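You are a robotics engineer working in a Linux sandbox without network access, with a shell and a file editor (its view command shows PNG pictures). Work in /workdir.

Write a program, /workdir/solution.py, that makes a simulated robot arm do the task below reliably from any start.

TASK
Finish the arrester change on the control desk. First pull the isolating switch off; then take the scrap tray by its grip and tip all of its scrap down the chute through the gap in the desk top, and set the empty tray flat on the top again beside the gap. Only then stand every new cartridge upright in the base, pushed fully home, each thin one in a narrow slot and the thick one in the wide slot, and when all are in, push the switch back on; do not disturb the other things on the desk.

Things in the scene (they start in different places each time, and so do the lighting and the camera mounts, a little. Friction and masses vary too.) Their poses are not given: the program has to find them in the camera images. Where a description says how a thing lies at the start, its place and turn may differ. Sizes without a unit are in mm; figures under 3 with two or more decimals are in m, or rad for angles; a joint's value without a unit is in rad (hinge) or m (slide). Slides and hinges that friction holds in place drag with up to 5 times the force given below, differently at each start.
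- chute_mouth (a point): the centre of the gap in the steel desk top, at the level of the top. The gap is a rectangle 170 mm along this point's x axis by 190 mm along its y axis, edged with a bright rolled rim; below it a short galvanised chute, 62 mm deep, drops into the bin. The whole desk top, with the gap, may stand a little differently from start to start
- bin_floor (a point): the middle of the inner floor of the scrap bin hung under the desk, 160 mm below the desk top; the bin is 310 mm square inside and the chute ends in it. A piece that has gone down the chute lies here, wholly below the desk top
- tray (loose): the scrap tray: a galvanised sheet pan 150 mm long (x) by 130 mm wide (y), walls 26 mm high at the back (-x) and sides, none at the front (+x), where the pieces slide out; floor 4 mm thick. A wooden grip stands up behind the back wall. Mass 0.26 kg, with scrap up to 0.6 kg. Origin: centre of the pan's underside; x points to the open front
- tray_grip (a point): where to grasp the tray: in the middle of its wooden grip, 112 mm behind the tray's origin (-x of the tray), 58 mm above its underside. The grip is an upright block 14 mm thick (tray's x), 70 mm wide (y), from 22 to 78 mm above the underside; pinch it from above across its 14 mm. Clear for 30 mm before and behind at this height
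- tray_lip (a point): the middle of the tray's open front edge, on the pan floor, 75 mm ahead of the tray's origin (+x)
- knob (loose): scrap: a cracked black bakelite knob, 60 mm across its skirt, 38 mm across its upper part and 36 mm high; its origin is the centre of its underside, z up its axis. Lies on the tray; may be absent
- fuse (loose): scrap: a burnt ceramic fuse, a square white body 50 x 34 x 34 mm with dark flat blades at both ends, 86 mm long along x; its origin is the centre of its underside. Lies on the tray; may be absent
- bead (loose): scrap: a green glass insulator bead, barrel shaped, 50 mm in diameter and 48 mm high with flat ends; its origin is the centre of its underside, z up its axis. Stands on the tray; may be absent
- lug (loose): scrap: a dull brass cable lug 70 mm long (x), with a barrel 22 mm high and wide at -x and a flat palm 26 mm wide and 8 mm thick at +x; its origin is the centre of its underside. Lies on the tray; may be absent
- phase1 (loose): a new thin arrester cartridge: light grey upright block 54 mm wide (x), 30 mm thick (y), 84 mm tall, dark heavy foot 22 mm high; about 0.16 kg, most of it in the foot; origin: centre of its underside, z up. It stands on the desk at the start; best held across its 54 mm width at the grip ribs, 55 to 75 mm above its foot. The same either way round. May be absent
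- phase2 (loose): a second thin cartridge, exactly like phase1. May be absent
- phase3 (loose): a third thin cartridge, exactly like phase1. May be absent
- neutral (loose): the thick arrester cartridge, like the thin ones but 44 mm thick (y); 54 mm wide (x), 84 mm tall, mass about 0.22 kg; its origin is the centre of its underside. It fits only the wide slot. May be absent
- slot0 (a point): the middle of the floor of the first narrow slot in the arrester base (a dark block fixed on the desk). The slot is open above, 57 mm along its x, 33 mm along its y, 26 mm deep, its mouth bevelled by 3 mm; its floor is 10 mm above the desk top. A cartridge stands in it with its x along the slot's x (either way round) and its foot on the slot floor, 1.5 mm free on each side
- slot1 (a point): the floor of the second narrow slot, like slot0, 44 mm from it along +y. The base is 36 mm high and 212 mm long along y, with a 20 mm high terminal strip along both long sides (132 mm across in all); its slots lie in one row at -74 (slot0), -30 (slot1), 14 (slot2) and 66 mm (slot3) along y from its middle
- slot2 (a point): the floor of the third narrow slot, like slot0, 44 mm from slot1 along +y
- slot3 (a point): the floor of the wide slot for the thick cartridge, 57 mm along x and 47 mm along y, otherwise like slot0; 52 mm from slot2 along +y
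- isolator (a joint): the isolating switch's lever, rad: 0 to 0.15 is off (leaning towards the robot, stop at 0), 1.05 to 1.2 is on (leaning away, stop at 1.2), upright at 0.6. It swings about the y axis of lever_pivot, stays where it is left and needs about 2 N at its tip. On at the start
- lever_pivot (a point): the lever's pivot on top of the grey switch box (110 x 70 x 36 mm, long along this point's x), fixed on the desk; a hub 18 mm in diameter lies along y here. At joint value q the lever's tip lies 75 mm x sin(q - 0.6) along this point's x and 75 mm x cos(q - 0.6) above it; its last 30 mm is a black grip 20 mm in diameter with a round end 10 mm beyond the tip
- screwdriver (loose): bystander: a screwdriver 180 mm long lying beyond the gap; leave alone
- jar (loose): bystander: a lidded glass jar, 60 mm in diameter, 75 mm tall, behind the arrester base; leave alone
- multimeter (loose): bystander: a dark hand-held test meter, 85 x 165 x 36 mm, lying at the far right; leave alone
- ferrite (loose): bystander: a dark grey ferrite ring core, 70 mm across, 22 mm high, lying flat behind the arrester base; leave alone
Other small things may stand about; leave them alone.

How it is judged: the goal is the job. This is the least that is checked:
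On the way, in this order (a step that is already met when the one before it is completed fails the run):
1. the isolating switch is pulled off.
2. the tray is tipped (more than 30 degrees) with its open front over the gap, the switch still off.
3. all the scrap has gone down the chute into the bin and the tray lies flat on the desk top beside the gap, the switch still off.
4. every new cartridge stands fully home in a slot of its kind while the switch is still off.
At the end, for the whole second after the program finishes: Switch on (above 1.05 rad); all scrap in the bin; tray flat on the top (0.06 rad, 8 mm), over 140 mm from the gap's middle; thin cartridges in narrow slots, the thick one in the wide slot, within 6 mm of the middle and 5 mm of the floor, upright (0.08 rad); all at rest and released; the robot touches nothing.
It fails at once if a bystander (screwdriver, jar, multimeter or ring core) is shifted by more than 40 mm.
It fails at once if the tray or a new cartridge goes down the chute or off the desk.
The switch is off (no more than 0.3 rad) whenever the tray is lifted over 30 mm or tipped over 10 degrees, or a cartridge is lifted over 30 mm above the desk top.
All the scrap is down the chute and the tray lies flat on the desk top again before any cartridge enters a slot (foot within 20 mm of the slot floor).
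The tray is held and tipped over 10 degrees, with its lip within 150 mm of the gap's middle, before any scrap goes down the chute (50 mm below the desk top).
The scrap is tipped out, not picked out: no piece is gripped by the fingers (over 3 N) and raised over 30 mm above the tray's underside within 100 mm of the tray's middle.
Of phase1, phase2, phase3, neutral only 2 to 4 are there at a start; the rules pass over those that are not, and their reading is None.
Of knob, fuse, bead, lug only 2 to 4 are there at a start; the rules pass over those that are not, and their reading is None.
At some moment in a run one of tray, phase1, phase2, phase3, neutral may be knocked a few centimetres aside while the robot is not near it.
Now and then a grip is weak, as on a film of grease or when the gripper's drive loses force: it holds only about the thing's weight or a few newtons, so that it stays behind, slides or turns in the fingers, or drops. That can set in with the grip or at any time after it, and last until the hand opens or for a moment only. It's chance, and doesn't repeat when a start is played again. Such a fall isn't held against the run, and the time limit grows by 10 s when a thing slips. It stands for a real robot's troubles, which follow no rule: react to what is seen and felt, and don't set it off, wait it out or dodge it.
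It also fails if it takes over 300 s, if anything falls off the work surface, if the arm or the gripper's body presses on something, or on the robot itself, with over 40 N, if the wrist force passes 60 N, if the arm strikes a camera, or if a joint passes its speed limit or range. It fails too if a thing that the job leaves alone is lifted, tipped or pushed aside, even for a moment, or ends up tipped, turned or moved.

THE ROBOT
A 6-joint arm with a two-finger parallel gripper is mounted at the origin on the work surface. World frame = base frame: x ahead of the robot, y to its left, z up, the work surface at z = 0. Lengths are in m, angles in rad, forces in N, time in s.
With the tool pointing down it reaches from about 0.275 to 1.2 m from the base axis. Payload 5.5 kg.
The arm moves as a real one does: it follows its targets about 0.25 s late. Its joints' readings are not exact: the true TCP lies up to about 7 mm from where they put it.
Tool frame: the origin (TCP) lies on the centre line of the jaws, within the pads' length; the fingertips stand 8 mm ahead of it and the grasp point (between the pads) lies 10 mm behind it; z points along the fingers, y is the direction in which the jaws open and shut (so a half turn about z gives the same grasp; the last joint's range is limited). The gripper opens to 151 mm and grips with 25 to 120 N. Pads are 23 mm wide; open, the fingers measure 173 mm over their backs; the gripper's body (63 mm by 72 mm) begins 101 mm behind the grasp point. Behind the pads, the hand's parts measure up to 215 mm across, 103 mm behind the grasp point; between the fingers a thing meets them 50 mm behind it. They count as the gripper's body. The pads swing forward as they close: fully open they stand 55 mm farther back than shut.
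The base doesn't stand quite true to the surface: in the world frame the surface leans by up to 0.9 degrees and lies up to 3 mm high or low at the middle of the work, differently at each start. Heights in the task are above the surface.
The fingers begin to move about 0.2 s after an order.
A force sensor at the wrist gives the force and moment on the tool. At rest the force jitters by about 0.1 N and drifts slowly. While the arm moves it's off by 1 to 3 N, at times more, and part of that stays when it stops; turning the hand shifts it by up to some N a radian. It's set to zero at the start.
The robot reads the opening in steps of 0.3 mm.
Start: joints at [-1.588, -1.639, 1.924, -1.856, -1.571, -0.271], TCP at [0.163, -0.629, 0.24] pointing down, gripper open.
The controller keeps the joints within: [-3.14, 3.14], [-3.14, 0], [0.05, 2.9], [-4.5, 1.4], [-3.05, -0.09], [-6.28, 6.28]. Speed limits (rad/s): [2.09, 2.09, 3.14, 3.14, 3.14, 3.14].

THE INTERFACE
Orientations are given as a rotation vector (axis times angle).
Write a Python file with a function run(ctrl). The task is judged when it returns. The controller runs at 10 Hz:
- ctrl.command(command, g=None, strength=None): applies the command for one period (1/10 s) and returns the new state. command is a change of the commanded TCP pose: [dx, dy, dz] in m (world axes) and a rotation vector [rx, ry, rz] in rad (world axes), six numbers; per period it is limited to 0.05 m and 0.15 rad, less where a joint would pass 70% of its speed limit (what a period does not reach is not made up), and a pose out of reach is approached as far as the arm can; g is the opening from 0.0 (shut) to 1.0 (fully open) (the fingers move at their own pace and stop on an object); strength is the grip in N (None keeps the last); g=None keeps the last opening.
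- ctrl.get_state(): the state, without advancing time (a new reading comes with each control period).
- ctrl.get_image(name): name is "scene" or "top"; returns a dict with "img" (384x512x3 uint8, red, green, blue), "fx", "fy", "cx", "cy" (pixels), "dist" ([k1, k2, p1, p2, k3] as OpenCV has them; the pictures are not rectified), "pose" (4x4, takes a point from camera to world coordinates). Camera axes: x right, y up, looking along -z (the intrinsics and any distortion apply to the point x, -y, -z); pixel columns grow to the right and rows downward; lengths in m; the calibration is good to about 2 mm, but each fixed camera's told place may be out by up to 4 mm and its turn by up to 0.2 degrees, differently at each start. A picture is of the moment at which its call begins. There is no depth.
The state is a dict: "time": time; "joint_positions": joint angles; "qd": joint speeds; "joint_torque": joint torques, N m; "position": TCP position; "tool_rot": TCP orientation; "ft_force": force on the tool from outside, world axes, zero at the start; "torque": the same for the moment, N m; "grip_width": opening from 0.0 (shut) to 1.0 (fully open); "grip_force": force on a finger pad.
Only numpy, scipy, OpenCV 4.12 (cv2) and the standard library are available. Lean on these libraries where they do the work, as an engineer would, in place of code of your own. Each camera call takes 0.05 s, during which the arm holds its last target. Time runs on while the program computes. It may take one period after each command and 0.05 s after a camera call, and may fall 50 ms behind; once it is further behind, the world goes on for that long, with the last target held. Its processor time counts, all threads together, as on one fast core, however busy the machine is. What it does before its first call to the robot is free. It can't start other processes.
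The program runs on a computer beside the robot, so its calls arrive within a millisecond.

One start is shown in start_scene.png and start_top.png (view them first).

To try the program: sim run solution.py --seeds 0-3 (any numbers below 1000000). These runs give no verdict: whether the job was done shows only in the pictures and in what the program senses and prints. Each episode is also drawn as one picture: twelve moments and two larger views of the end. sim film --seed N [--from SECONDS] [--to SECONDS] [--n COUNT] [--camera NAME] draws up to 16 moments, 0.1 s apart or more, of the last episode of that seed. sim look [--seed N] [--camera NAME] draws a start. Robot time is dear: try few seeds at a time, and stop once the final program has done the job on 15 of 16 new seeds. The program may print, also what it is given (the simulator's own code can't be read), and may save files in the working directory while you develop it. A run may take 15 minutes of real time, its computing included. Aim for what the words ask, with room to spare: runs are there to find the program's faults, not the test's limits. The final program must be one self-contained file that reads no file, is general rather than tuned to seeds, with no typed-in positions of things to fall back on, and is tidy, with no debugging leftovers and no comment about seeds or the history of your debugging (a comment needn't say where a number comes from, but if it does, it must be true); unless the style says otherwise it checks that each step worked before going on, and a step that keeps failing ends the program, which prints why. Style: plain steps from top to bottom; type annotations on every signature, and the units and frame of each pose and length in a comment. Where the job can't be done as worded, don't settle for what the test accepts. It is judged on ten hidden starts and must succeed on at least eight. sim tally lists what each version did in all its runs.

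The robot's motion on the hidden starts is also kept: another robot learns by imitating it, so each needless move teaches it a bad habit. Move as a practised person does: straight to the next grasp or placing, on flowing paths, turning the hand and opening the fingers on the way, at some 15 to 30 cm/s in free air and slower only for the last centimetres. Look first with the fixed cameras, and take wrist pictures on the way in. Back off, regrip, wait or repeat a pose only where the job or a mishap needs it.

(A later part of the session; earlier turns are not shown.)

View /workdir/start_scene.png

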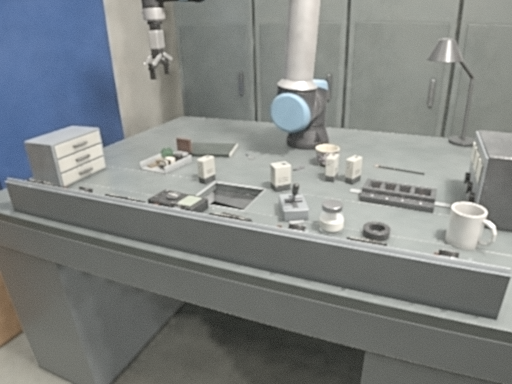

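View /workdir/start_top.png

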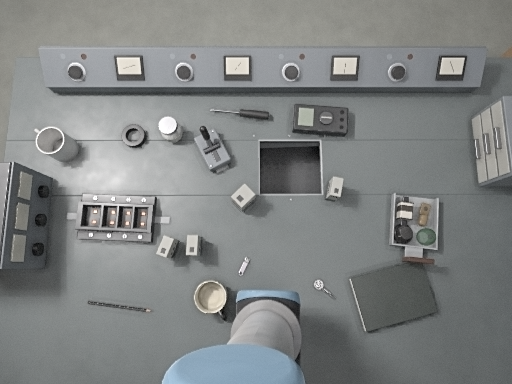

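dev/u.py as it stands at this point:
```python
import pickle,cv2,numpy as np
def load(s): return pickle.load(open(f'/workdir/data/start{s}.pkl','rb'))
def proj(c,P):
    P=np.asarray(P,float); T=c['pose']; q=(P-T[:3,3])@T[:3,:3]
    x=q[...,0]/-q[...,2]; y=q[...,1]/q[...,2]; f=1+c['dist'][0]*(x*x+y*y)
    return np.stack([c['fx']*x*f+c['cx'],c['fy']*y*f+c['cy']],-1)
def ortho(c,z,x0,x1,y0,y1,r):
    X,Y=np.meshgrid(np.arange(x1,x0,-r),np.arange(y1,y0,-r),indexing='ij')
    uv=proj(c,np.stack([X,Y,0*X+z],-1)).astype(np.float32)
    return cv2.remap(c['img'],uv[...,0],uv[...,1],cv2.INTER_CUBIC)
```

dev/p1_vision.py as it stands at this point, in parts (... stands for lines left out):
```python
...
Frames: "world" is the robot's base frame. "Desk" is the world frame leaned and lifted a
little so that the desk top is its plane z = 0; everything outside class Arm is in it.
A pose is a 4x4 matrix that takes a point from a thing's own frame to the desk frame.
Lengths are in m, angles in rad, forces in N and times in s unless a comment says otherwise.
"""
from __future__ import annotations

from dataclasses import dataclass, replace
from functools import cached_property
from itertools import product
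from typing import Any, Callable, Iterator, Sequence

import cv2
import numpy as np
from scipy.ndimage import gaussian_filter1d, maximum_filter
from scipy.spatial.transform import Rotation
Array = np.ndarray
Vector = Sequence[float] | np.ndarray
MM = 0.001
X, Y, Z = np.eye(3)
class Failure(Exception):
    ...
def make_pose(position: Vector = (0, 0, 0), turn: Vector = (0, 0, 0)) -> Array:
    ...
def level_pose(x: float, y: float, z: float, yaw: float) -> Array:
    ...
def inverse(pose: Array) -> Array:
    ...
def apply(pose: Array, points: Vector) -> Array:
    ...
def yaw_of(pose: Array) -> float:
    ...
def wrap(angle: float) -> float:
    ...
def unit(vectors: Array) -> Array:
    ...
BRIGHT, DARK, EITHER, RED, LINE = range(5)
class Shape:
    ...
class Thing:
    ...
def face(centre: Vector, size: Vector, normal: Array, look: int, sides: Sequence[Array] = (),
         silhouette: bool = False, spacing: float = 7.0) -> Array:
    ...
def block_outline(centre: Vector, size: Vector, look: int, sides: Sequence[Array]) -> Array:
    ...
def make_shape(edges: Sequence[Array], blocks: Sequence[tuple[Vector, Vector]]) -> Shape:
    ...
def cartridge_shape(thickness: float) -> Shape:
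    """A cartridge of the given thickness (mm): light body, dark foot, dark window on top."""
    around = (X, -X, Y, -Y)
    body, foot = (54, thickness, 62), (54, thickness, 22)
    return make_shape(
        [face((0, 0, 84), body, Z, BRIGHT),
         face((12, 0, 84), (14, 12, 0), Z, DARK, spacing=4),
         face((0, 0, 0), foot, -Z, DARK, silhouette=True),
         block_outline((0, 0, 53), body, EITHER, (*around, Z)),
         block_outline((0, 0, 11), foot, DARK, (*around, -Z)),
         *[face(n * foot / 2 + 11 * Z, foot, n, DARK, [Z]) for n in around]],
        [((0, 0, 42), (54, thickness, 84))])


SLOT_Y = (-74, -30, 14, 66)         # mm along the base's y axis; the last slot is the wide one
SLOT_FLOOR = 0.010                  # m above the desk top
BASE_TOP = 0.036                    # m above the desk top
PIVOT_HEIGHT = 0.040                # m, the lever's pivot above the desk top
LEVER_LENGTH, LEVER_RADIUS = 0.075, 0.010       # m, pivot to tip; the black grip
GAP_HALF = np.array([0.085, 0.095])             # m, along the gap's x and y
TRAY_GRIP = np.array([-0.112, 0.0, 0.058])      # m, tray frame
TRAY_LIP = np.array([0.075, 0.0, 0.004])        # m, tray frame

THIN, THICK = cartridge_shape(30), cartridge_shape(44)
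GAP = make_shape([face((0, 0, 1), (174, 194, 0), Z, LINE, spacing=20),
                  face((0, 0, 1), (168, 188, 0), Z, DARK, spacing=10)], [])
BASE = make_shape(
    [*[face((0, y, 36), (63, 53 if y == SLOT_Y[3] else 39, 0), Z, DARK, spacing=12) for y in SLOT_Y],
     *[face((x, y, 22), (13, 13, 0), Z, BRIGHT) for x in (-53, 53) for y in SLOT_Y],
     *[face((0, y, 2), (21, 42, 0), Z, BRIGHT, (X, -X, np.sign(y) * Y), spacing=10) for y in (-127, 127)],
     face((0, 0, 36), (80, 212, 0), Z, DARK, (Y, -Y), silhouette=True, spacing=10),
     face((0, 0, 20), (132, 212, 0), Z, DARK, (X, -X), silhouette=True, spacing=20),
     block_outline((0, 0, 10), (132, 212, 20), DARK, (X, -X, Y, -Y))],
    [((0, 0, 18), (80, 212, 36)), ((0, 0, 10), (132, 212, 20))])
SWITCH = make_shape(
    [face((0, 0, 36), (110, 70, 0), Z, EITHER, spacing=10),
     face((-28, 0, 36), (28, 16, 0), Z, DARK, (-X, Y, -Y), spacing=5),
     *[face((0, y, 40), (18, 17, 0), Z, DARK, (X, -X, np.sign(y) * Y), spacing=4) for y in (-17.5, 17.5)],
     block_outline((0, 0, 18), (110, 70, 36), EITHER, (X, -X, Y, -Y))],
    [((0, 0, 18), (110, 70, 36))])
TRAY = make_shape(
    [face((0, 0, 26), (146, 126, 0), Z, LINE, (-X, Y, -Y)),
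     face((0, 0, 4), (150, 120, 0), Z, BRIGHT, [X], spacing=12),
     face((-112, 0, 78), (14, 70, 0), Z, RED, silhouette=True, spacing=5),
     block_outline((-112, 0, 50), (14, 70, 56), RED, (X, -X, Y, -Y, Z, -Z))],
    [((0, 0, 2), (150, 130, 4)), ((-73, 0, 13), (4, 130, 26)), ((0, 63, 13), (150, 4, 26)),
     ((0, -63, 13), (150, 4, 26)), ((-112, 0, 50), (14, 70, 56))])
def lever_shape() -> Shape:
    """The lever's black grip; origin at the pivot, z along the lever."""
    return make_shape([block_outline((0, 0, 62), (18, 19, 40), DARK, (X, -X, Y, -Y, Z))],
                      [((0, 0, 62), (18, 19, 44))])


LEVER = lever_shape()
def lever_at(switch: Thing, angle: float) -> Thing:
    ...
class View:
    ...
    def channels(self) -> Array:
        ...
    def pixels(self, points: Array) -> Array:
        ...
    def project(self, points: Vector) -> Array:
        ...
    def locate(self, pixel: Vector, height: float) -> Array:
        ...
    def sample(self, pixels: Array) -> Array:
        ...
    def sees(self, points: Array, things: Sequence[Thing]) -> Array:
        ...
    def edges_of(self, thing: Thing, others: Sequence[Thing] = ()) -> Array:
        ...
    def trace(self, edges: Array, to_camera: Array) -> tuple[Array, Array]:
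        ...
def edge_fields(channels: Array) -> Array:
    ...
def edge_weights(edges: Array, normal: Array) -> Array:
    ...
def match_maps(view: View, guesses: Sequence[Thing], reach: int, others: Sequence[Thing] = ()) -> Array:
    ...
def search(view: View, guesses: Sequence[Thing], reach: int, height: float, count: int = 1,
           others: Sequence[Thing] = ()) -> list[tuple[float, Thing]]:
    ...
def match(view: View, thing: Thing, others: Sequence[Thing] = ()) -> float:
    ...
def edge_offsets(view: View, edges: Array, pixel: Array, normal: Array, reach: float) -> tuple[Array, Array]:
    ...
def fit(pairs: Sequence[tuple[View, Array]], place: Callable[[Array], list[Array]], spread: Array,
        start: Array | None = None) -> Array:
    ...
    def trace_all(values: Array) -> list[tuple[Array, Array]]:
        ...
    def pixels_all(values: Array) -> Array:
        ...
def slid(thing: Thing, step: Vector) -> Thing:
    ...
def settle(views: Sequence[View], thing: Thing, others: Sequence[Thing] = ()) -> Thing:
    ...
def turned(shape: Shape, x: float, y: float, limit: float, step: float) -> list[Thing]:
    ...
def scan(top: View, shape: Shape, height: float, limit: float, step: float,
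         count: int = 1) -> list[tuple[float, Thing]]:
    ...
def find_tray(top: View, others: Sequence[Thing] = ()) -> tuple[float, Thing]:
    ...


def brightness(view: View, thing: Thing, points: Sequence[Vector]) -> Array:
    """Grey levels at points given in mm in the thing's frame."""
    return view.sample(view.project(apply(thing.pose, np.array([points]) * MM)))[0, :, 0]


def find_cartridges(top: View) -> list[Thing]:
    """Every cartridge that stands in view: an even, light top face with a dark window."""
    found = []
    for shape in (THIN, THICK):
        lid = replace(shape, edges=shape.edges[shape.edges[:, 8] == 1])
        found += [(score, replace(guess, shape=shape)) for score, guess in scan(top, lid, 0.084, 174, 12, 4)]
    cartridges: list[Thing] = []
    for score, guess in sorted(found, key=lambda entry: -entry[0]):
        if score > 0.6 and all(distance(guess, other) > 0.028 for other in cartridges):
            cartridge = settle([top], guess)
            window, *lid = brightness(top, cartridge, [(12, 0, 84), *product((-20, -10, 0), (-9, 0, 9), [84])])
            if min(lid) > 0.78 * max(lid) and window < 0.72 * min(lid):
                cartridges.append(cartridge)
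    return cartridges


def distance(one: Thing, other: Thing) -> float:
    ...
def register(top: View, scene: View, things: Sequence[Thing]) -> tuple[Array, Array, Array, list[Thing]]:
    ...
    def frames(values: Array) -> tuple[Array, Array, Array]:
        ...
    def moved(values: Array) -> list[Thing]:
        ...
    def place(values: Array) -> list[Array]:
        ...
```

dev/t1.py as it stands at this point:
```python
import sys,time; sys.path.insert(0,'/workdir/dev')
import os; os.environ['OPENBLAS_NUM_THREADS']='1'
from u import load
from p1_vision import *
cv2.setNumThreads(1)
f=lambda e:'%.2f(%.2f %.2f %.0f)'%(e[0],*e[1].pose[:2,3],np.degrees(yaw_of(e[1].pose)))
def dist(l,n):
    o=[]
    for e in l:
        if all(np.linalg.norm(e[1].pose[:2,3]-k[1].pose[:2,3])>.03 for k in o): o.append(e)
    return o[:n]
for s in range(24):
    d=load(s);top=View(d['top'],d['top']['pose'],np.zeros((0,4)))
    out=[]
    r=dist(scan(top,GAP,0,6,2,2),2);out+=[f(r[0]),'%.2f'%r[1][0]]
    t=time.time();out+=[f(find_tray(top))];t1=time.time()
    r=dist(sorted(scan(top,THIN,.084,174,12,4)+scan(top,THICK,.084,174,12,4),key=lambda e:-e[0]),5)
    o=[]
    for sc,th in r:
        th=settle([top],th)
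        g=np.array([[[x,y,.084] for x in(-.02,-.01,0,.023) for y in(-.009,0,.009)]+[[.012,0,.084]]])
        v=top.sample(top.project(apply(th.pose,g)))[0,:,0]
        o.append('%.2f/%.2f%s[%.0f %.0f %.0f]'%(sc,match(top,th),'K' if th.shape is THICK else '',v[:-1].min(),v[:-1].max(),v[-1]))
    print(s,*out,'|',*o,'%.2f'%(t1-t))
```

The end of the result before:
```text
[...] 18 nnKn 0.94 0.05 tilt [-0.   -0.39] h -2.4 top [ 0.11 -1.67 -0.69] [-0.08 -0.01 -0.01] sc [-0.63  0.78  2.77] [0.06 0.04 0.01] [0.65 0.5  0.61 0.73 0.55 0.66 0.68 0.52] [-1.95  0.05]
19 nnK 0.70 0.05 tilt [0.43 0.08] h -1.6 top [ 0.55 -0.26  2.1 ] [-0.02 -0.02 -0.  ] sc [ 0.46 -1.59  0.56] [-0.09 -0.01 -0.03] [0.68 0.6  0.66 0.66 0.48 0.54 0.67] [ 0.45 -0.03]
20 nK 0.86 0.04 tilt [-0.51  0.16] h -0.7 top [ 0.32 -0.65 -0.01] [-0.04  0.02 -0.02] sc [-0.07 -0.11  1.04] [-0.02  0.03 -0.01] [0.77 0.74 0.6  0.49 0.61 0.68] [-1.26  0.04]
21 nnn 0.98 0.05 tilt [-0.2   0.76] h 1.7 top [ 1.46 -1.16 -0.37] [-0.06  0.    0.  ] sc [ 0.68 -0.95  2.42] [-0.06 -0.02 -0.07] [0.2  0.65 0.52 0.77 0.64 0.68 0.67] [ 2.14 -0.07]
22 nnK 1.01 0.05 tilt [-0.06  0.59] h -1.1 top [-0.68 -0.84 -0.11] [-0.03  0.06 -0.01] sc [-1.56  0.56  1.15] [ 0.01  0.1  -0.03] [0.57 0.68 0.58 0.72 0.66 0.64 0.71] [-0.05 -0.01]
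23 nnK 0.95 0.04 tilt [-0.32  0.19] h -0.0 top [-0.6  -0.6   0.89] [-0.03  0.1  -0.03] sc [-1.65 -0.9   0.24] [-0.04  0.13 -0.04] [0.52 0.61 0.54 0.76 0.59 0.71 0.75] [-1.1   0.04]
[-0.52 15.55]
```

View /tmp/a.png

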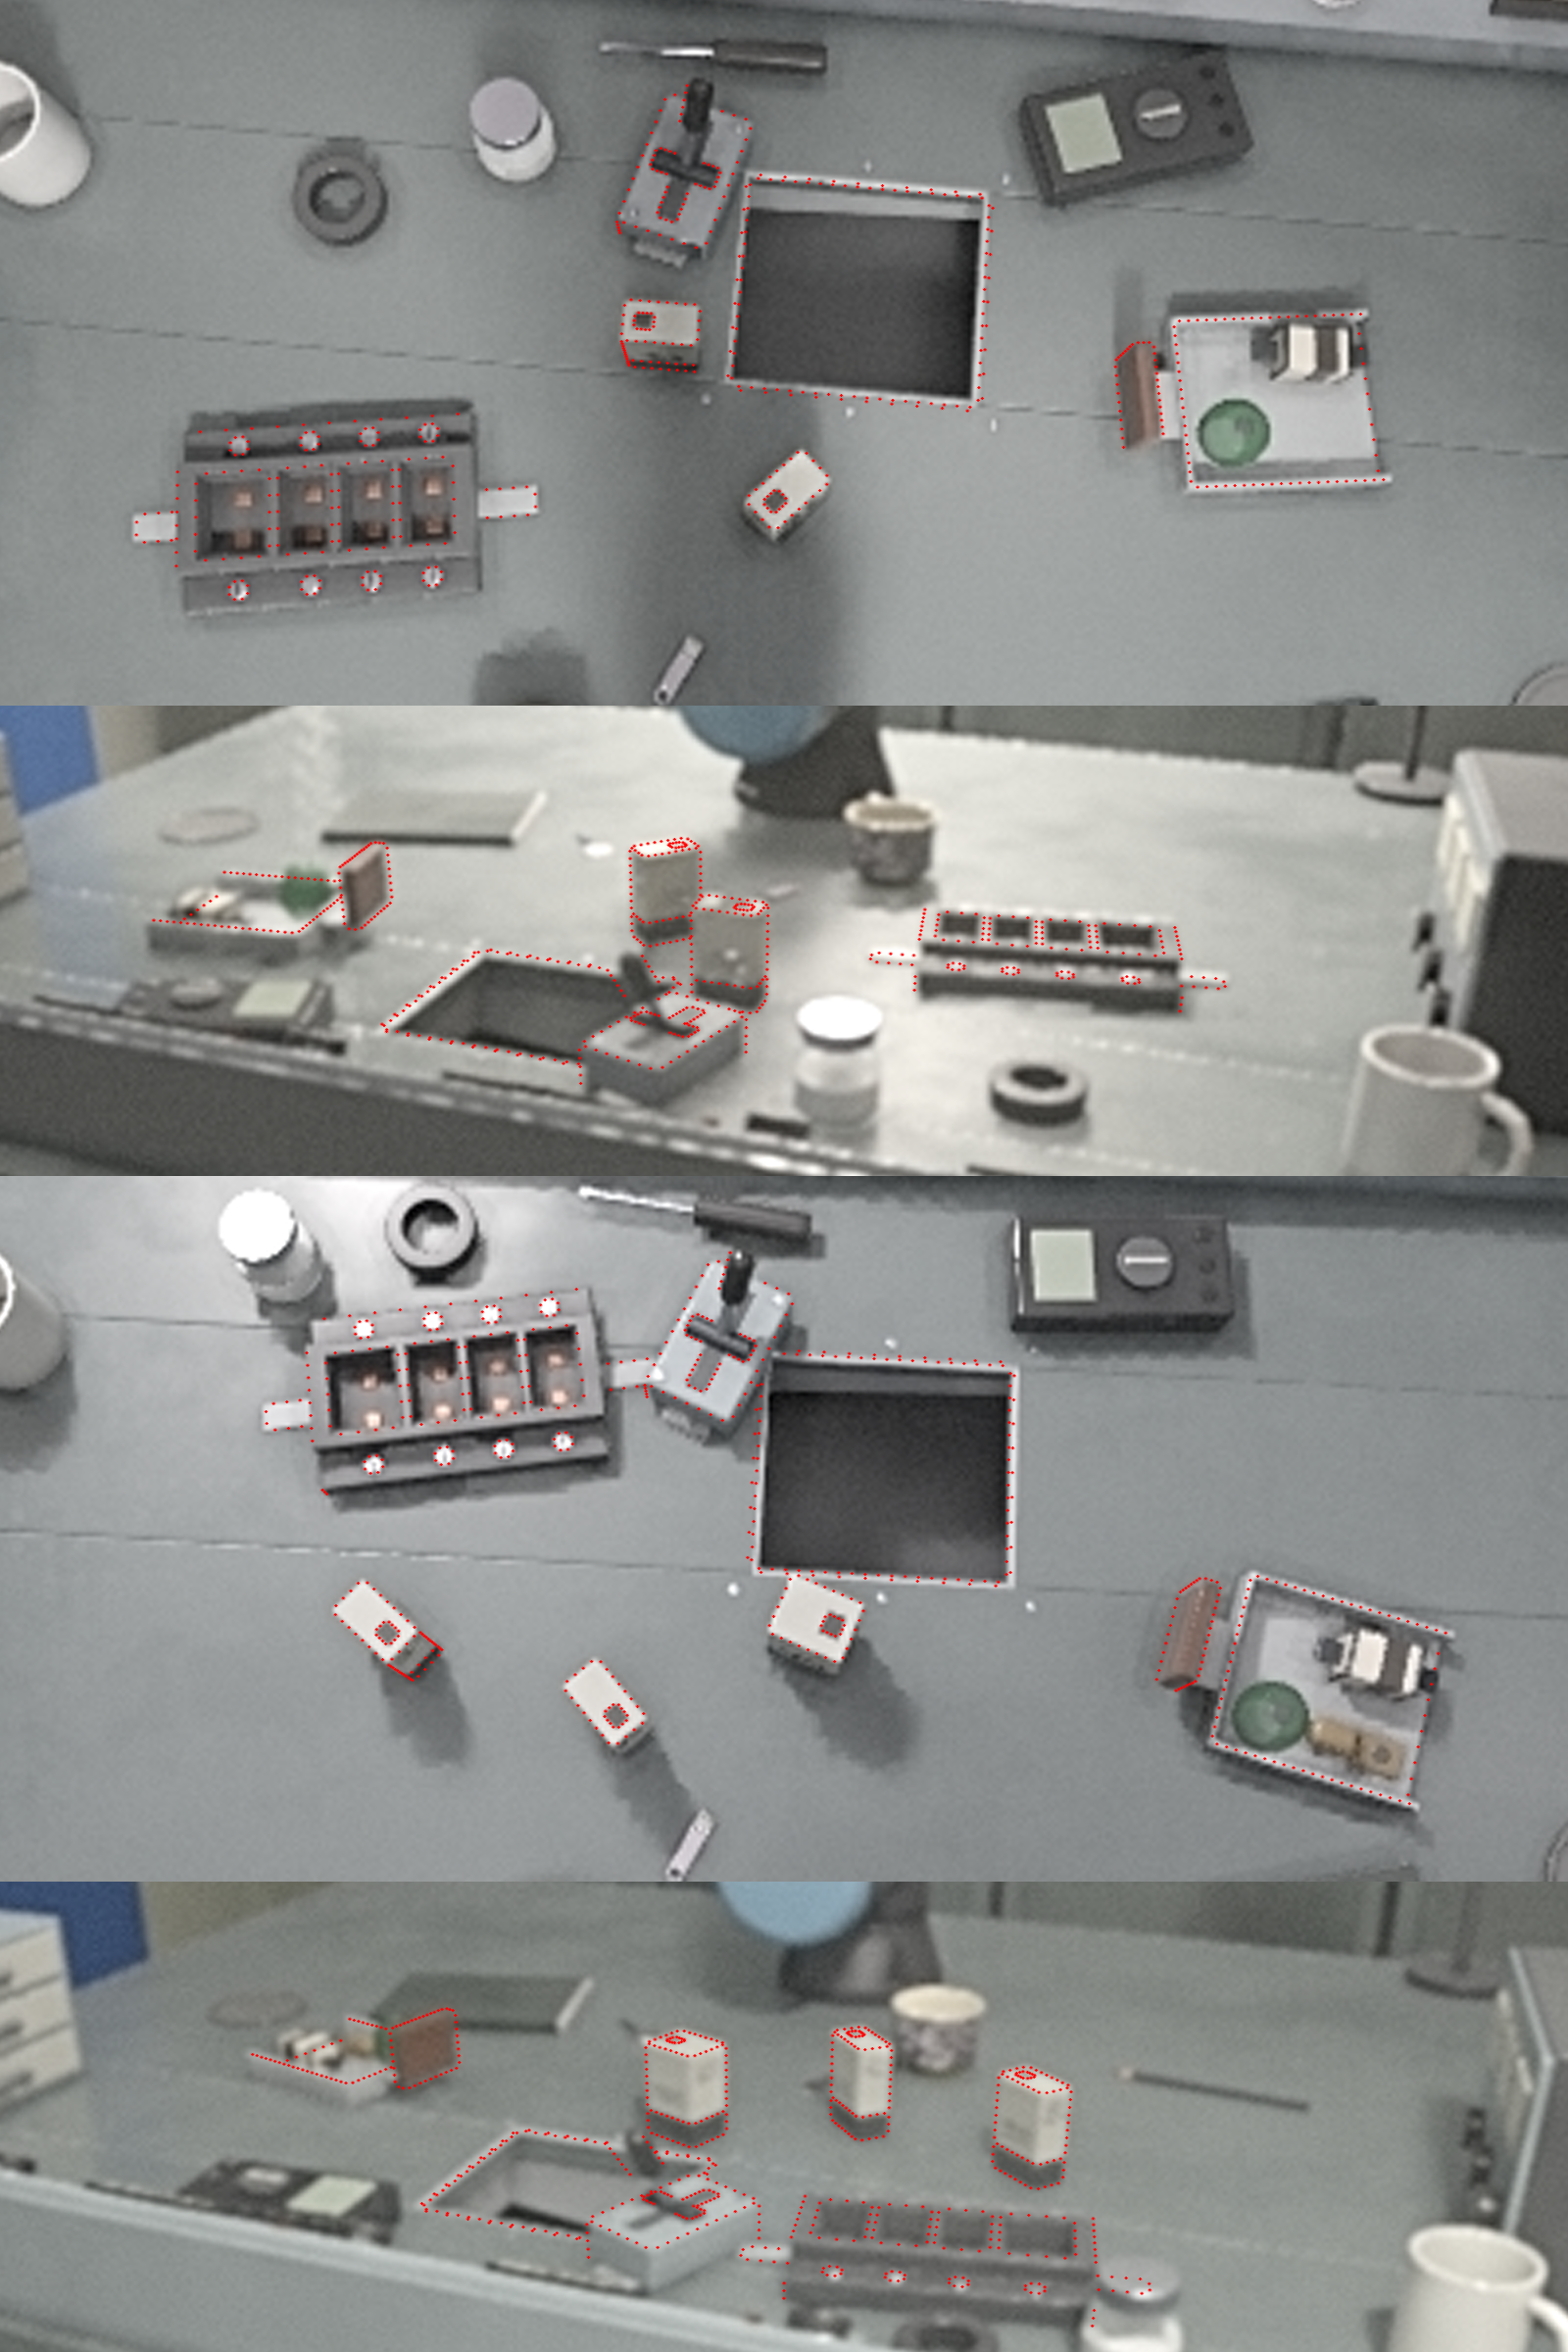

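```bash
cd /workdir; python3 - <<'E'
s=open('dev/p1_vision.py').read()
s=s.replace('''[((0, 0, 62), (18, 19, 44))])''','''[((0, 0, 62), (18, 19, 40))])''')
s=s.replace("def find_cartridges(top: View)","def find_cartridges(top: View, tray: Thing)")
s=s.replace("if score > 0.6 and all(","if score > 0.6 and distance(guess, tray) > 0.075 and all(")
open('dev/p1_vision.py','w').write(s)
E
cat > dev/t3.py <<'E'
import sys,time; sys.path.insert(0,'/workdir/dev')
import os; os.environ['OPENBLAS_NUM_THREADS']='1'
from u import load
import p1_vision as S
from p1_vision import *
from collections import defaultdict
cv2.setNumThreads(1);np.set_printoptions(precision=2,suppress=True,linewidth=200)
G=defaultdict(list);T=[];pp=[]
nm={id(v):k for k,v in vars(S).items() if isinstance(v,Shape)}
for s in range(24):
    d=load(s);top,scene=[View(d[n],d[n]['pose'],np.zeros((0,4))) for n in('top','scene')]
    th=[settle([top],scan(top,*a)[0][1]) for a in((GAP,0,6,2),(BASE,.028,30,3),(SWITCH,.036,42,6))]+[settle([top],find_tray(top)[1])]
    th+=find_cartridges(top,th[3])
    desk,a,b,th=register(top,scene,th)
    top=replace(top,pose=a);scene=replace(scene,pose=b)
    T.append([*np.degrees(cv2.Rodrigues(desk[:3,:3])[0].ravel()[:2]),1000*apply(desk,(.55,0,0))[2],len(th)-4])
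    sw=th[2];lv=lever_at(sw,1.2)
    pp.append(fit([(w,w.edges_of(lv)) for w in(top,scene)],lambda v:[inverse(w.pose)@make_pose(v[0]*Z)@lever_at(sw,1.2+v[1]).pose for w in(top,scene)],np.array([.005,.1])))
    for vn,v in(('top',top),('scene',scene)):
      for t in th+[lv]:
        e=v.edges_of(t,th);px,n=v.trace(e,inverse(v.pose)@t.pose);o,w=edge_offsets(v,e,px,n,1.5)
        for ee,oo,ww,nn in zip(e,o,w,n):
            k='up' if nn[1]<-.7 else 'down' if nn[1]>.7 else 'side'
            z=int(round(ee[2]*1000)) if ee[8] or ee[5] else -1
            G[(nm[id(t.shape)].replace('THICK','THIN'),vn,int(ee[10]),z,int(abs(ee[1])>.1),k)].append((oo,ww))
for k in sorted(G):
    o,w=np.array(G[k]).T
    if len(o)>30:
        m=(o*w).sum()/w.sum();print(k,len(o),'mean %.2f sd %.2f w %.2f'%(m,np.sqrt(((o-m)**2*w).sum()/w.sum()),w.mean()))
print(np.mean(T,0),np.std(T,0),np.array(T)[:,3],np.median(pp,0)*1000,np.std(pp,0)*1000)
E
python3 dev/t3.py
```

```text
('BASE', 'scene', 0, 2, 1, 'down') 173 mean -0.45 sd 0.63 w 0.86
('BASE', 'scene', 0, 2, 1, 'side') 88 mean 0.74 sd 0.52 w 0.57
('BASE', 'scene', 0, 2, 1, 'up') 171 mean 0.66 sd 0.49 w 0.70
('BASE', 'scene', 0, 22, 0, 'down') 200 mean 1.08 sd 0.52 w 0.52
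('BASE', 'scene', 0, 22, 0, 'side') 368 mean -0.08 sd 0.69 w 0.58
('BASE', 'scene', 0, 22, 0, 'up') 200 mean 0.60 sd 0.68 w 0.82
('BASE', 'scene', 1, -1, 1, 'side') 103 mean -0.26 sd 0.52 w 0.68
('BASE', 'scene', 1, 36, 0, 'down') 332 mean -0.75 sd 0.55 w 0.77
('BASE', 'scene', 1, 36, 0, 'side') 915 mean -0.88 sd 0.52 w 0.64
('BASE', 'scene', 1, 36, 0, 'up') 337 mean -0.56 sd 0.52 w 0.83
('BASE', 'scene', 1, 36, 1, 'side') 272 mean -0.05 sd 0.50 w 0.32
('BASE', 'top', 0, 2, 1, 'down') 166 mean -0.33 sd 0.24 w 0.89
('BASE', 'top', 0, 2, 1, 'side') 94 mean 0.76 sd 0.41 w 0.91
('BASE', 'top', 0, 2, 1, 'up') 167 mean -0.10 sd 0.21 w 0.86
('BASE', 'top', 0, 22, 0, 'down') 384 mean -0.17 sd 0.27 w 0.95
('BASE', 'top', 0, 22, 0, 'side') 768 mean -0.14 sd 0.22 w 0.95
('BASE', 'top', 0, 22, 0, 'up') 384 mean -0.19 sd 0.28 w 0.92
('BASE', 'top', 1, 20, 0, 'down') 44 mean 1.00 sd 0.76 w 0.19
('BASE', 'top', 1, 20, 0, 'up') 264 mean 0.61 sd 0.71 w 0.42
('BASE', 'top', 1, 36, 0, 'down') 312 mean -0.50 sd 0.43 w 0.84
('BASE', 'top', 1, 36, 0, 'side') 960 mean -0.50 sd 0.47 w 0.84
('BASE', 'top', 1, 36, 0, 'up') 312 mean -0.40 sd 0.34 w 0.84
('BASE', 'top', 1, 36, 1, 'side') 192 mean 0.32 sd 0.38 w 0.27
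('GAP', 'scene', 1, 1, 0, 'down') 465 mean -0.75 sd 0.56 w 0.73
('GAP', 'scene', 1, 1, 0, 'side') 331 mean -0.71 sd 0.72 w 0.50
('GAP', 'scene', 1, 1, 0, 'up') 862 mean -1.10 sd 0.43 w 0.52
('GAP', 'scene', 4, 1, 0, 'down') 244 mean -0.27 sd 0.64 w 0.81
('GAP', 'scene', 4, 1, 0, 'side') 174 mean -0.73 sd 0.80 w 0.72
('GAP', 'scene', 4, 1, 0, 'up') 455 mean -0.78 sd 0.53 w 0.88
('GAP', 'top', 1, 1, 0, 'down') 451 mean -0.64 sd 0.79 w 0.79
('GAP', 'top', 1, 1, 0, 'side') 809 mean -0.42 sd 0.75 w 0.68
('GAP', 'top', 1, 1, 0, 'up') 454 mean -0.62 sd 0.72 w 0.87
('GAP', 'top', 4, 1, 0, 'down') 237 mean -0.58 sd 0.74 w 0.72
('GAP', 'top', 4, 1, 0, 'side') 427 mean -0.38 sd 0.69 w 0.64
('GAP', 'top', 4, 1, 0, 'up') 238 mean -0.61 sd 0.72 w 0.87
('LEVER', 'scene', 1, -1, 0, 'side') 216 mean -1.03 sd 0.67 w 0.40
('LEVER', 'top', 1, -1, 0, 'side') 180 mean -0.45 sd 0.41 w 0.92
('SWITCH', 'scene', 1, 36, 0, 'down') 36 mean -0.24 sd 0.50 w 0.52
('SWITCH', 'scene', 1, 36, 0, 'side') 212 mean -0.03 sd 0.68 w 0.62
('SWITCH', 'scene', 1, 36, 0, 'up') 106 mean -0.18 sd 0.47 w 0.58
('SWITCH', 'scene', 1, 40, 0, 'down') 216 mean 0.65 sd 0.49 w 0.90
('SWITCH', 'scene', 1, 40, 0, 'side') 144 mean -0.41 sd 0.44 w 0.83
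('SWITCH', 'scene', 1, 40, 0, 'up') 216 mean -0.05 sd 0.70 w 0.85
('SWITCH', 'scene', 2, -1, 0, 'side') 185 mean -0.63 sd 0.71 w 0.54
('SWITCH', 'scene', 2, 36, 0, 'down') 234 mean 0.44 sd 0.55 w 0.79
('SWITCH', 'scene', 2, 36, 0, 'side') 393 mean -0.05 sd 0.50 w 0.57
('SWITCH', 'scene', 2, 36, 0, 'up') 230 mean -0.03 sd 0.58 w 0.72
('SWITCH', 'top', 1, 36, 0, 'down') 69 mean 0.16 sd 0.30 w 0.90
('SWITCH', 'top', 1, 36, 0, 'side') 276 mean 0.01 sd 0.27 w 0.90
('SWITCH', 'top', 1, 40, 0, 'down') 192 mean 0.13 sd 0.15 w 0.96
('SWITCH', 'top', 1, 40, 0, 'side') 192 mean -0.01 sd 0.41 w 0.92
('SWITCH', 'top', 1, 40, 0, 'up') 192 mean 0.01 sd 0.19 w 0.93
('SWITCH', 'top', 2, -1, 0, 'side') 130 mean -0.38 sd 0.84 w 0.59
('SWITCH', 'top', 2, 36, 0, 'down') 163 mean -0.29 sd 0.32 w 0.86
('SWITCH', 'top', 2, 36, 0, 'side') 523 mean -0.26 sd 0.41 w 0.86
('SWITCH', 'top', 2, 36, 0, 'up') 168 mean -0.25 sd 0.64 w 0.66
('THIN', 'scene', 0, 84, 0, 'down') 696 mean 0.75 sd 0.37 w 0.75
('THIN', 'scene', 0, 84, 0, 'side') 274 mean 0.41 sd 0.39 w 0.79
('THIN', 'scene', 0, 84, 0, 'up') 706 mean 0.33 sd 0.33 w 0.83
('THIN', 'scene', 1, -1, 0, 'side') 356 mean -0.44 sd 0.46 w 0.73
('THIN', 'scene', 1, 0, 0, 'down') 617 mean -0.25 sd 0.43 w 0.81
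('THIN', 'scene', 1, 0, 0, 'side') 63 mean -0.42 sd 0.40 w 0.66
('THIN', 'scene', 1, 22, 0, 'side') 66 mean 0.03 sd 0.28 w 0.72
('THIN', 'scene', 1, 22, 0, 'up') 659 mean -0.13 sd 0.39 w 0.82
('THIN', 'scene', 1, 84, 0, 'down') 392 mean -0.14 sd 0.48 w 0.37
('THIN', 'scene', 1, 84, 0, 'side') 154 mean -0.11 sd 0.53 w 0.52
('THIN', 'scene', 1, 84, 0, 'up') 392 mean 0.11 sd 0.36 w 0.23
('THIN', 'scene', 2, -1, 0, 'side') 1108 mean -0.18 sd 0.51 w 0.59
('THIN', 'top', 0, 84, 0, 'down') 402 mean -0.00 sd 0.25 w 0.91
('THIN', 'top', 0, 84, 0, 'side') 868 mean -0.03 sd 0.24 w 0.93
('THIN', 'top', 0, 84, 0, 'up') 406 mean -0.05 sd 0.19 w 0.93
('THIN', 'top', 1, 0, 0, 'down') 54 mean 0.30 sd 0.51 w 0.63
('THIN', 'top', 1, 0, 0, 'side') 40 mean 0.21 sd 0.34 w 0.66
('THIN', 'top', 1, 22, 0, 'side') 40 mean 0.15 sd 0.17 w 0.84
('THIN', 'top', 1, 22, 0, 'up') 54 mean 0.05 sd 0.39 w 0.69
('THIN', 'top', 1, 84, 0, 'down') 229 mean -0.11 sd 0.36 w 0.95
('THIN', 'top', 1, 84, 0, 'side') 477 mean 0.08 sd 0.46 w 0.96
('THIN', 'top', 1, 84, 0, 'up') 232 mean 0.02 sd 0.39 w 0.95
('THIN', 'top', 2, -1, 0, 'down') 79 mean -0.21 sd 0.45 w 0.78
('THIN', 'top', 2, -1, 0, 'side') 104 mean -0.09 sd 0.45 w 0.80
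('THIN', 'top', 2, -1, 0, 'up') 43 mean -0.16 sd 0.44 w 0.67
('TRAY', 'scene', 0, 4, 0, 'down') 90 mean 0.18 sd 0.27 w 0.75
('TRAY', 'scene', 0, 4, 0, 'side') 36 mean 0.18 sd 0.49 w 0.59
('TRAY', 'scene', 0, 4, 0, 'up') 58 mean 0.12 sd 0.53 w 0.55
('TRAY', 'scene', 3, -1, 0, 'side') 336 mean -0.67 sd 0.58 w 0.27
('TRAY', 'scene', 3, 22, 0, 'down') 244 mean -0.85 sd 0.55 w 0.25
('TRAY', 'scene', 3, 78, 0, 'side') 57 mean -0.06 sd 0.38 w 0.36
('TRAY', 'scene', 3, 78, 0, 'up') 351 mean -0.24 sd 0.49 w 0.34
('TRAY', 'scene', 4, 26, 0, 'down') 446 mean -0.12 sd 0.33 w 0.79
('TRAY', 'scene', 4, 26, 0, 'side') 310 mean -0.13 sd 0.37 w 0.75
('TRAY', 'scene', 4, 26, 0, 'up') 524 mean 0.01 sd 0.56 w 0.63
('TRAY', 'top', 0, 4, 0, 'down') 68 mean -0.02 sd 0.19 w 0.81
('TRAY', 'top', 0, 4, 0, 'side') 149 mean -0.07 sd 0.16 w 0.87
('TRAY', 'top', 3, -1, 0, 'down') 112 mean -0.60 sd 0.57 w 0.27
('TRAY', 'top', 3, -1, 0, 'up') 107 mean -0.64 sd 0.57 w 0.31
('TRAY', 'top', 3, 22, 0, 'down') 62 mean -0.57 sd 0.61 w 0.18
('TRAY', 'top', 3, 22, 0, 'side') 126 mean -0.62 sd 0.54 w 0.23
('TRAY', 'top', 3, 78, 0, 'down') 37 mean -0.03 sd 0.31 w 0.48
('TRAY', 'top', 3, 78, 0, 'side') 231 mean -0.29 sd 0.37 w 0.42
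('TRAY', 'top', 3, 78, 0, 'up') 146 mean -0.25 sd 0.37 w 0.40
('TRAY', 'top', 4, 26, 0, 'down') 351 mean 0.02 sd 0.13 w 0.93
('TRAY', 'top', 4, 26, 0, 'side') 606 mean 0.02 sd 0.13 w 0.92
('TRAY', 'top', 4, 26, 0, 'up') 483 mean 0.03 sd 0.14 w 0.94
[ 0.09  0.28 -1.34  2.79] [0.37 0.38 1.68 0.76] [2. 4. 3. 4. 2. 4. 4. 3. 3. 2. 2. 2. 2. 2. 3. 2. 3. 2. 4. 3. 2. 3. 3. 3.] [-0.52 15.55] [ 1.51 51.46]
```

```bash
cd /workdir; python3 - <<'E'
s=open('dev/p1_vision.py').read()
s=s.replace('''face((0, 0, 1), (174, 194, 0), Z, LINE, spacing=20)''','''face((0, 0, 0), (170, 190, 0), Z, LINE, spacing=20)''')
s=s.replace('''face((0, 0, 1), (168, 188, 0), Z, DARK''','''face((0, 0, 0), (164, 184, 0), Z, DARK''')
s=s.replace("(63, 53 if y == SLOT_Y[3] else 39, 0)","(60, 50 if y == SLOT_Y[3] else 36, 0)")
s=s.replace("face((x, y, 22), (13, 13, 0)","face((x, y, 21), (12, 12, 0)")
s=s.replace("(21, 42, 0), Z, BRIGHT, (X, -X, np.sign(y) * Y), spacing=10) for y in (-127, 127)","(20, 44, 0), Z, BRIGHT, (X, -X, np.sign(y) * Y), spacing=10) for y in (-128, 128)")
s=s.replace('''     face((0, 0, 20), (132, 212, 0), Z, DARK, (X, -X), silhouette=True, spacing=20),\n''','')
s=s.replace("from dataclasses","from collections import deque\nfrom dataclasses")
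open('dev/p1_vision.py','w').write(s)
E
cat > dev/rec.py <<'E'
import pickle,time,numpy as np
class Rec:
    def __init__(s,c): s.c=c;s.log=[];s.imgs=[];s.notes=[]
    def command(s,cmd,g=None,strength=None):
        st=s.c.command(cmd,g,strength);s.log.append(dict(st,cmd=np.array(cmd),g=g));return st
    def get_state(s): return s.c.get_state()
    def get_image(s,n):
        st=s.c.get_state();im=s.c.get_image(n);s.imgs.append((n,st,im));return im
    def save(s,**k):
        key='%.6f'%s.imgs[0][2]['pose'][0,3]
        pickle.dump(dict(log=s.log,imgs=s.imgs,**k),open(f'/workdir/data/r{key}.pkl','wb'));print('KEY',key)
E
cat > dev/go.sh <<'E'
# usage: go.sh program seeds
sim run $1 --seeds $2 | python3 -c "
import sys,re,os
s=None
for l in sys.stdin:
    m=re.match(r'seed (\d+)',l)
    if m: s=int(m[1])
    if 'KEY' in l: os.rename('data/r%s.pkl'%l.split()[1],'data/run%d.pkl'%s)
    else: print(l,end='')
"
E
cat > dev/x1.py <<'E'
import sys; sys.path.insert(0,'/workdir/dev')
from p1_vision import *
from rec import Rec
C=np.array([[0,1,0],[1,0,0],[0,0,-1.]])
class Arm:
    def __init__(s,c,desk):
        s.c=c;s.desk=desk;s.st=c.get_state();s.goal=s.meas();s.sent=s.world(s.goal);s.q=deque([s.goal]*4,4);s.g=1;s.f=60
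    def meas(s):
        T=inverse(s.desk)@make_pose(s.st['position'],s.st['tool_rot'])
        return np.r_[T[:3,3],Rotation.from_matrix(T[:3,:3]@C.T).as_euler('ZYX')]
    def world(s,v):
        T=np.eye(4);T[:3,:3]=Rotation.from_euler('ZYX',v[3:]).as_matrix()@C;T[:3,3]=v[:3];return s.desk@T
    def tick(s):
        s.q.append(s.goal);T=s.world(np.mean(s.q,0))
        s.st=s.c.command(np.r_[T[:3,3]-s.sent[:3,3],Rotation.from_matrix(T[:3,:3]@s.sent[:3,:3].T).as_rotvec()],s.g,s.f);s.sent=T
        s.c.log[-1].update(tgt=np.mean(s.q,0),m=s.meas())
    def go(s,v,sp=.25,until=None):
        v=np.array(v,float);a=s.goal;n=max(1,int(np.ceil(10*max(np.linalg.norm((v-a)[:3])/sp,np.linalg.norm((v-a)[3:])/(4*sp+.2)))))
        for i in range(n):
            s.goal=a+(v-a)*(i+1)/n;s.tick()
            if until and until():
                s.goal=np.r_[s.meas()[:3],s.goal[3:]];s.q.extend([s.goal]*4);return True
    def wait(s,n=8):
        for i in range(n): s.tick()
    def near(s,y,per=np.pi): return y+per*round((s.goal[3]-y)/per)
    def snap(s):
        for n in('top','scene'): s.c.get_image(n)
def run(ctrl):
    c=Rec(ctrl)
    top,scene=[View(d,d['pose'],np.zeros((0,4))) for d in map(c.get_image,('top','scene'))]
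    th=[settle([top],scan(top,*a)[0][1]) for a in((GAP,0,6,2),(BASE,.028,30,3),(SWITCH,.036,42,6))]+[settle([top],find_tray(top)[1])]
    th+=find_cartridges(top,th[3])
    desk,ca,cb,th=register(top,scene,th)
    gap,base,sw,tray,*carts=th
    a=Arm(c,desk);print('t',a.st['time']);mark=lambda m:print(m,len(c.log),'%.1f'%a.st['time'])
    try:
        y=a.near(yaw_of(sw.pose));P=lambda x,z:[*apply(sw.pose,(x,0,z)),y,0,0]
        a.g=0;a.go(P(.085,.2));a.go(P(.085,.1),.15);a.wait();a.snap();mark('behind');f0=a.st['ft_force']
        a.go(P(0,.1),.05);a.go(P(-.03,.1),.01,lambda:np.linalg.norm(a.st['ft_force']-f0)>22);a.wait(5);mark('off');a.snap()
        a.go(P(0,.2));G=apply(tray.pose,TRAY_GRIP);y=a.near(yaw_of(tray.pose));a.g=.35
        a.go([*G[:2],.2,y,0,0]);a.go([*G[:2],.048,y,0,0],.1);a.wait();a.snap();mark('attray');a.g=0;a.f=80;a.wait(15);a.snap();mark('closed')
        a.go([*G[:2],.15,y,0,0],.1);a.wait();a.snap();mark('lifted')
        sg=np.cos(y-yaw_of(tray.pose));y2=y+wrap(np.pi/2-yaw_of(tray.pose))
        def Q(z,t):
            T=level_pose(*apply(gap.pose,(0,-.05,z)),np.pi/2)@make_pose(turn=t*Y)@make_pose(-TRAY_LIP)
            return [*apply(T,TRAY_GRIP-.01*Z),y2,sg*t,0]
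        a.go(Q(.1,0),.15);a.wait(4);a.snap();mark('over')
        for t in np.linspace(.1,1,10): a.go(Q(.1-.08*t,t),.08)
        a.wait();a.snap();mark('tipped')
        a.go(Q(.11,0),.15);a.go([*G[:2],.15,y,0,0]);a.go([*G[:2],.062,y,0,0],.1);a.wait();f0=a.st['ft_force'];mark('down')
        a.go([*G[:2],.03,y,0,0],.015,lambda:a.st['ft_force'][2]-f0[2]>5);a.g=.35;a.wait();a.snap();mark('set')
        a.go([*G[:2],.2,y,0,0]);k=max(carts,key=lambda k:k.pose[1,3]);G=k.pose[:3,3];y=a.near(yaw_of(k.pose));a.g=.52;a.f=40
        a.go([*G[:2],.2,y,0,0]);a.snap();a.go([*G[:2],.051,y,0,0],.1);a.wait();a.snap();mark('atcart');a.g=0;a.wait(12);a.snap();mark('closed')
        a.go([*G[:2],.17,y,0,0]);G=apply(base.pose,(0,.066 if k.shape is THICK else .014,0));y=a.near(yaw_of(base.pose))
        a.go([*G[:2],.17,y,0,0]);a.go([*G[:2],.13,y,0,0]);a.wait();a.snap();mark('hover');a.go([*G[:2],.097,y,0,0],.1);a.wait();f0=a.st['ft_force'];mark('ins')
        a.go([*G[:2],.045,y,0,0],.015,lambda:np.linalg.norm(a.st['ft_force']-f0)>15);a.wait(4);a.snap();mark('in');a.g=.52;a.wait();a.go([*G[:2],.2,y,0,0]);a.wait(4);a.snap()
    finally: c.save(desk=desk,cams=(ca,cb),poses=[t.pose for t in th])
E
time bash dev/go.sh dev/x1.py 0
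```

```text
seed 0: ran (49.64 s, 1.14 s of it while the program computed)
  peaks (forces smoothed over 0.04 s; joint_speed as a share of its limit): {'wrist_N': 25.78, 'joint_speed': 0.5}
  printed:
    t 1.2417
    behind 56 6.8
    off 100 11.3
    attray 155 16.9
    closed 170 18.5
    lifted 189 20.5
    over 211 22.8
    tipped 242 26.0
    down 283 30.2
    set 304 32.3
    atcart 355 37.6
    closed 367 38.9
    hover 395 41.8
    ins 407 43.1
    in 439 46.3
seed 0 drawn, picture: /workdir/pics/film_27_0.png
1 run

real	0m49.576s
user	0m0.063s
sys	0m0.004s
```

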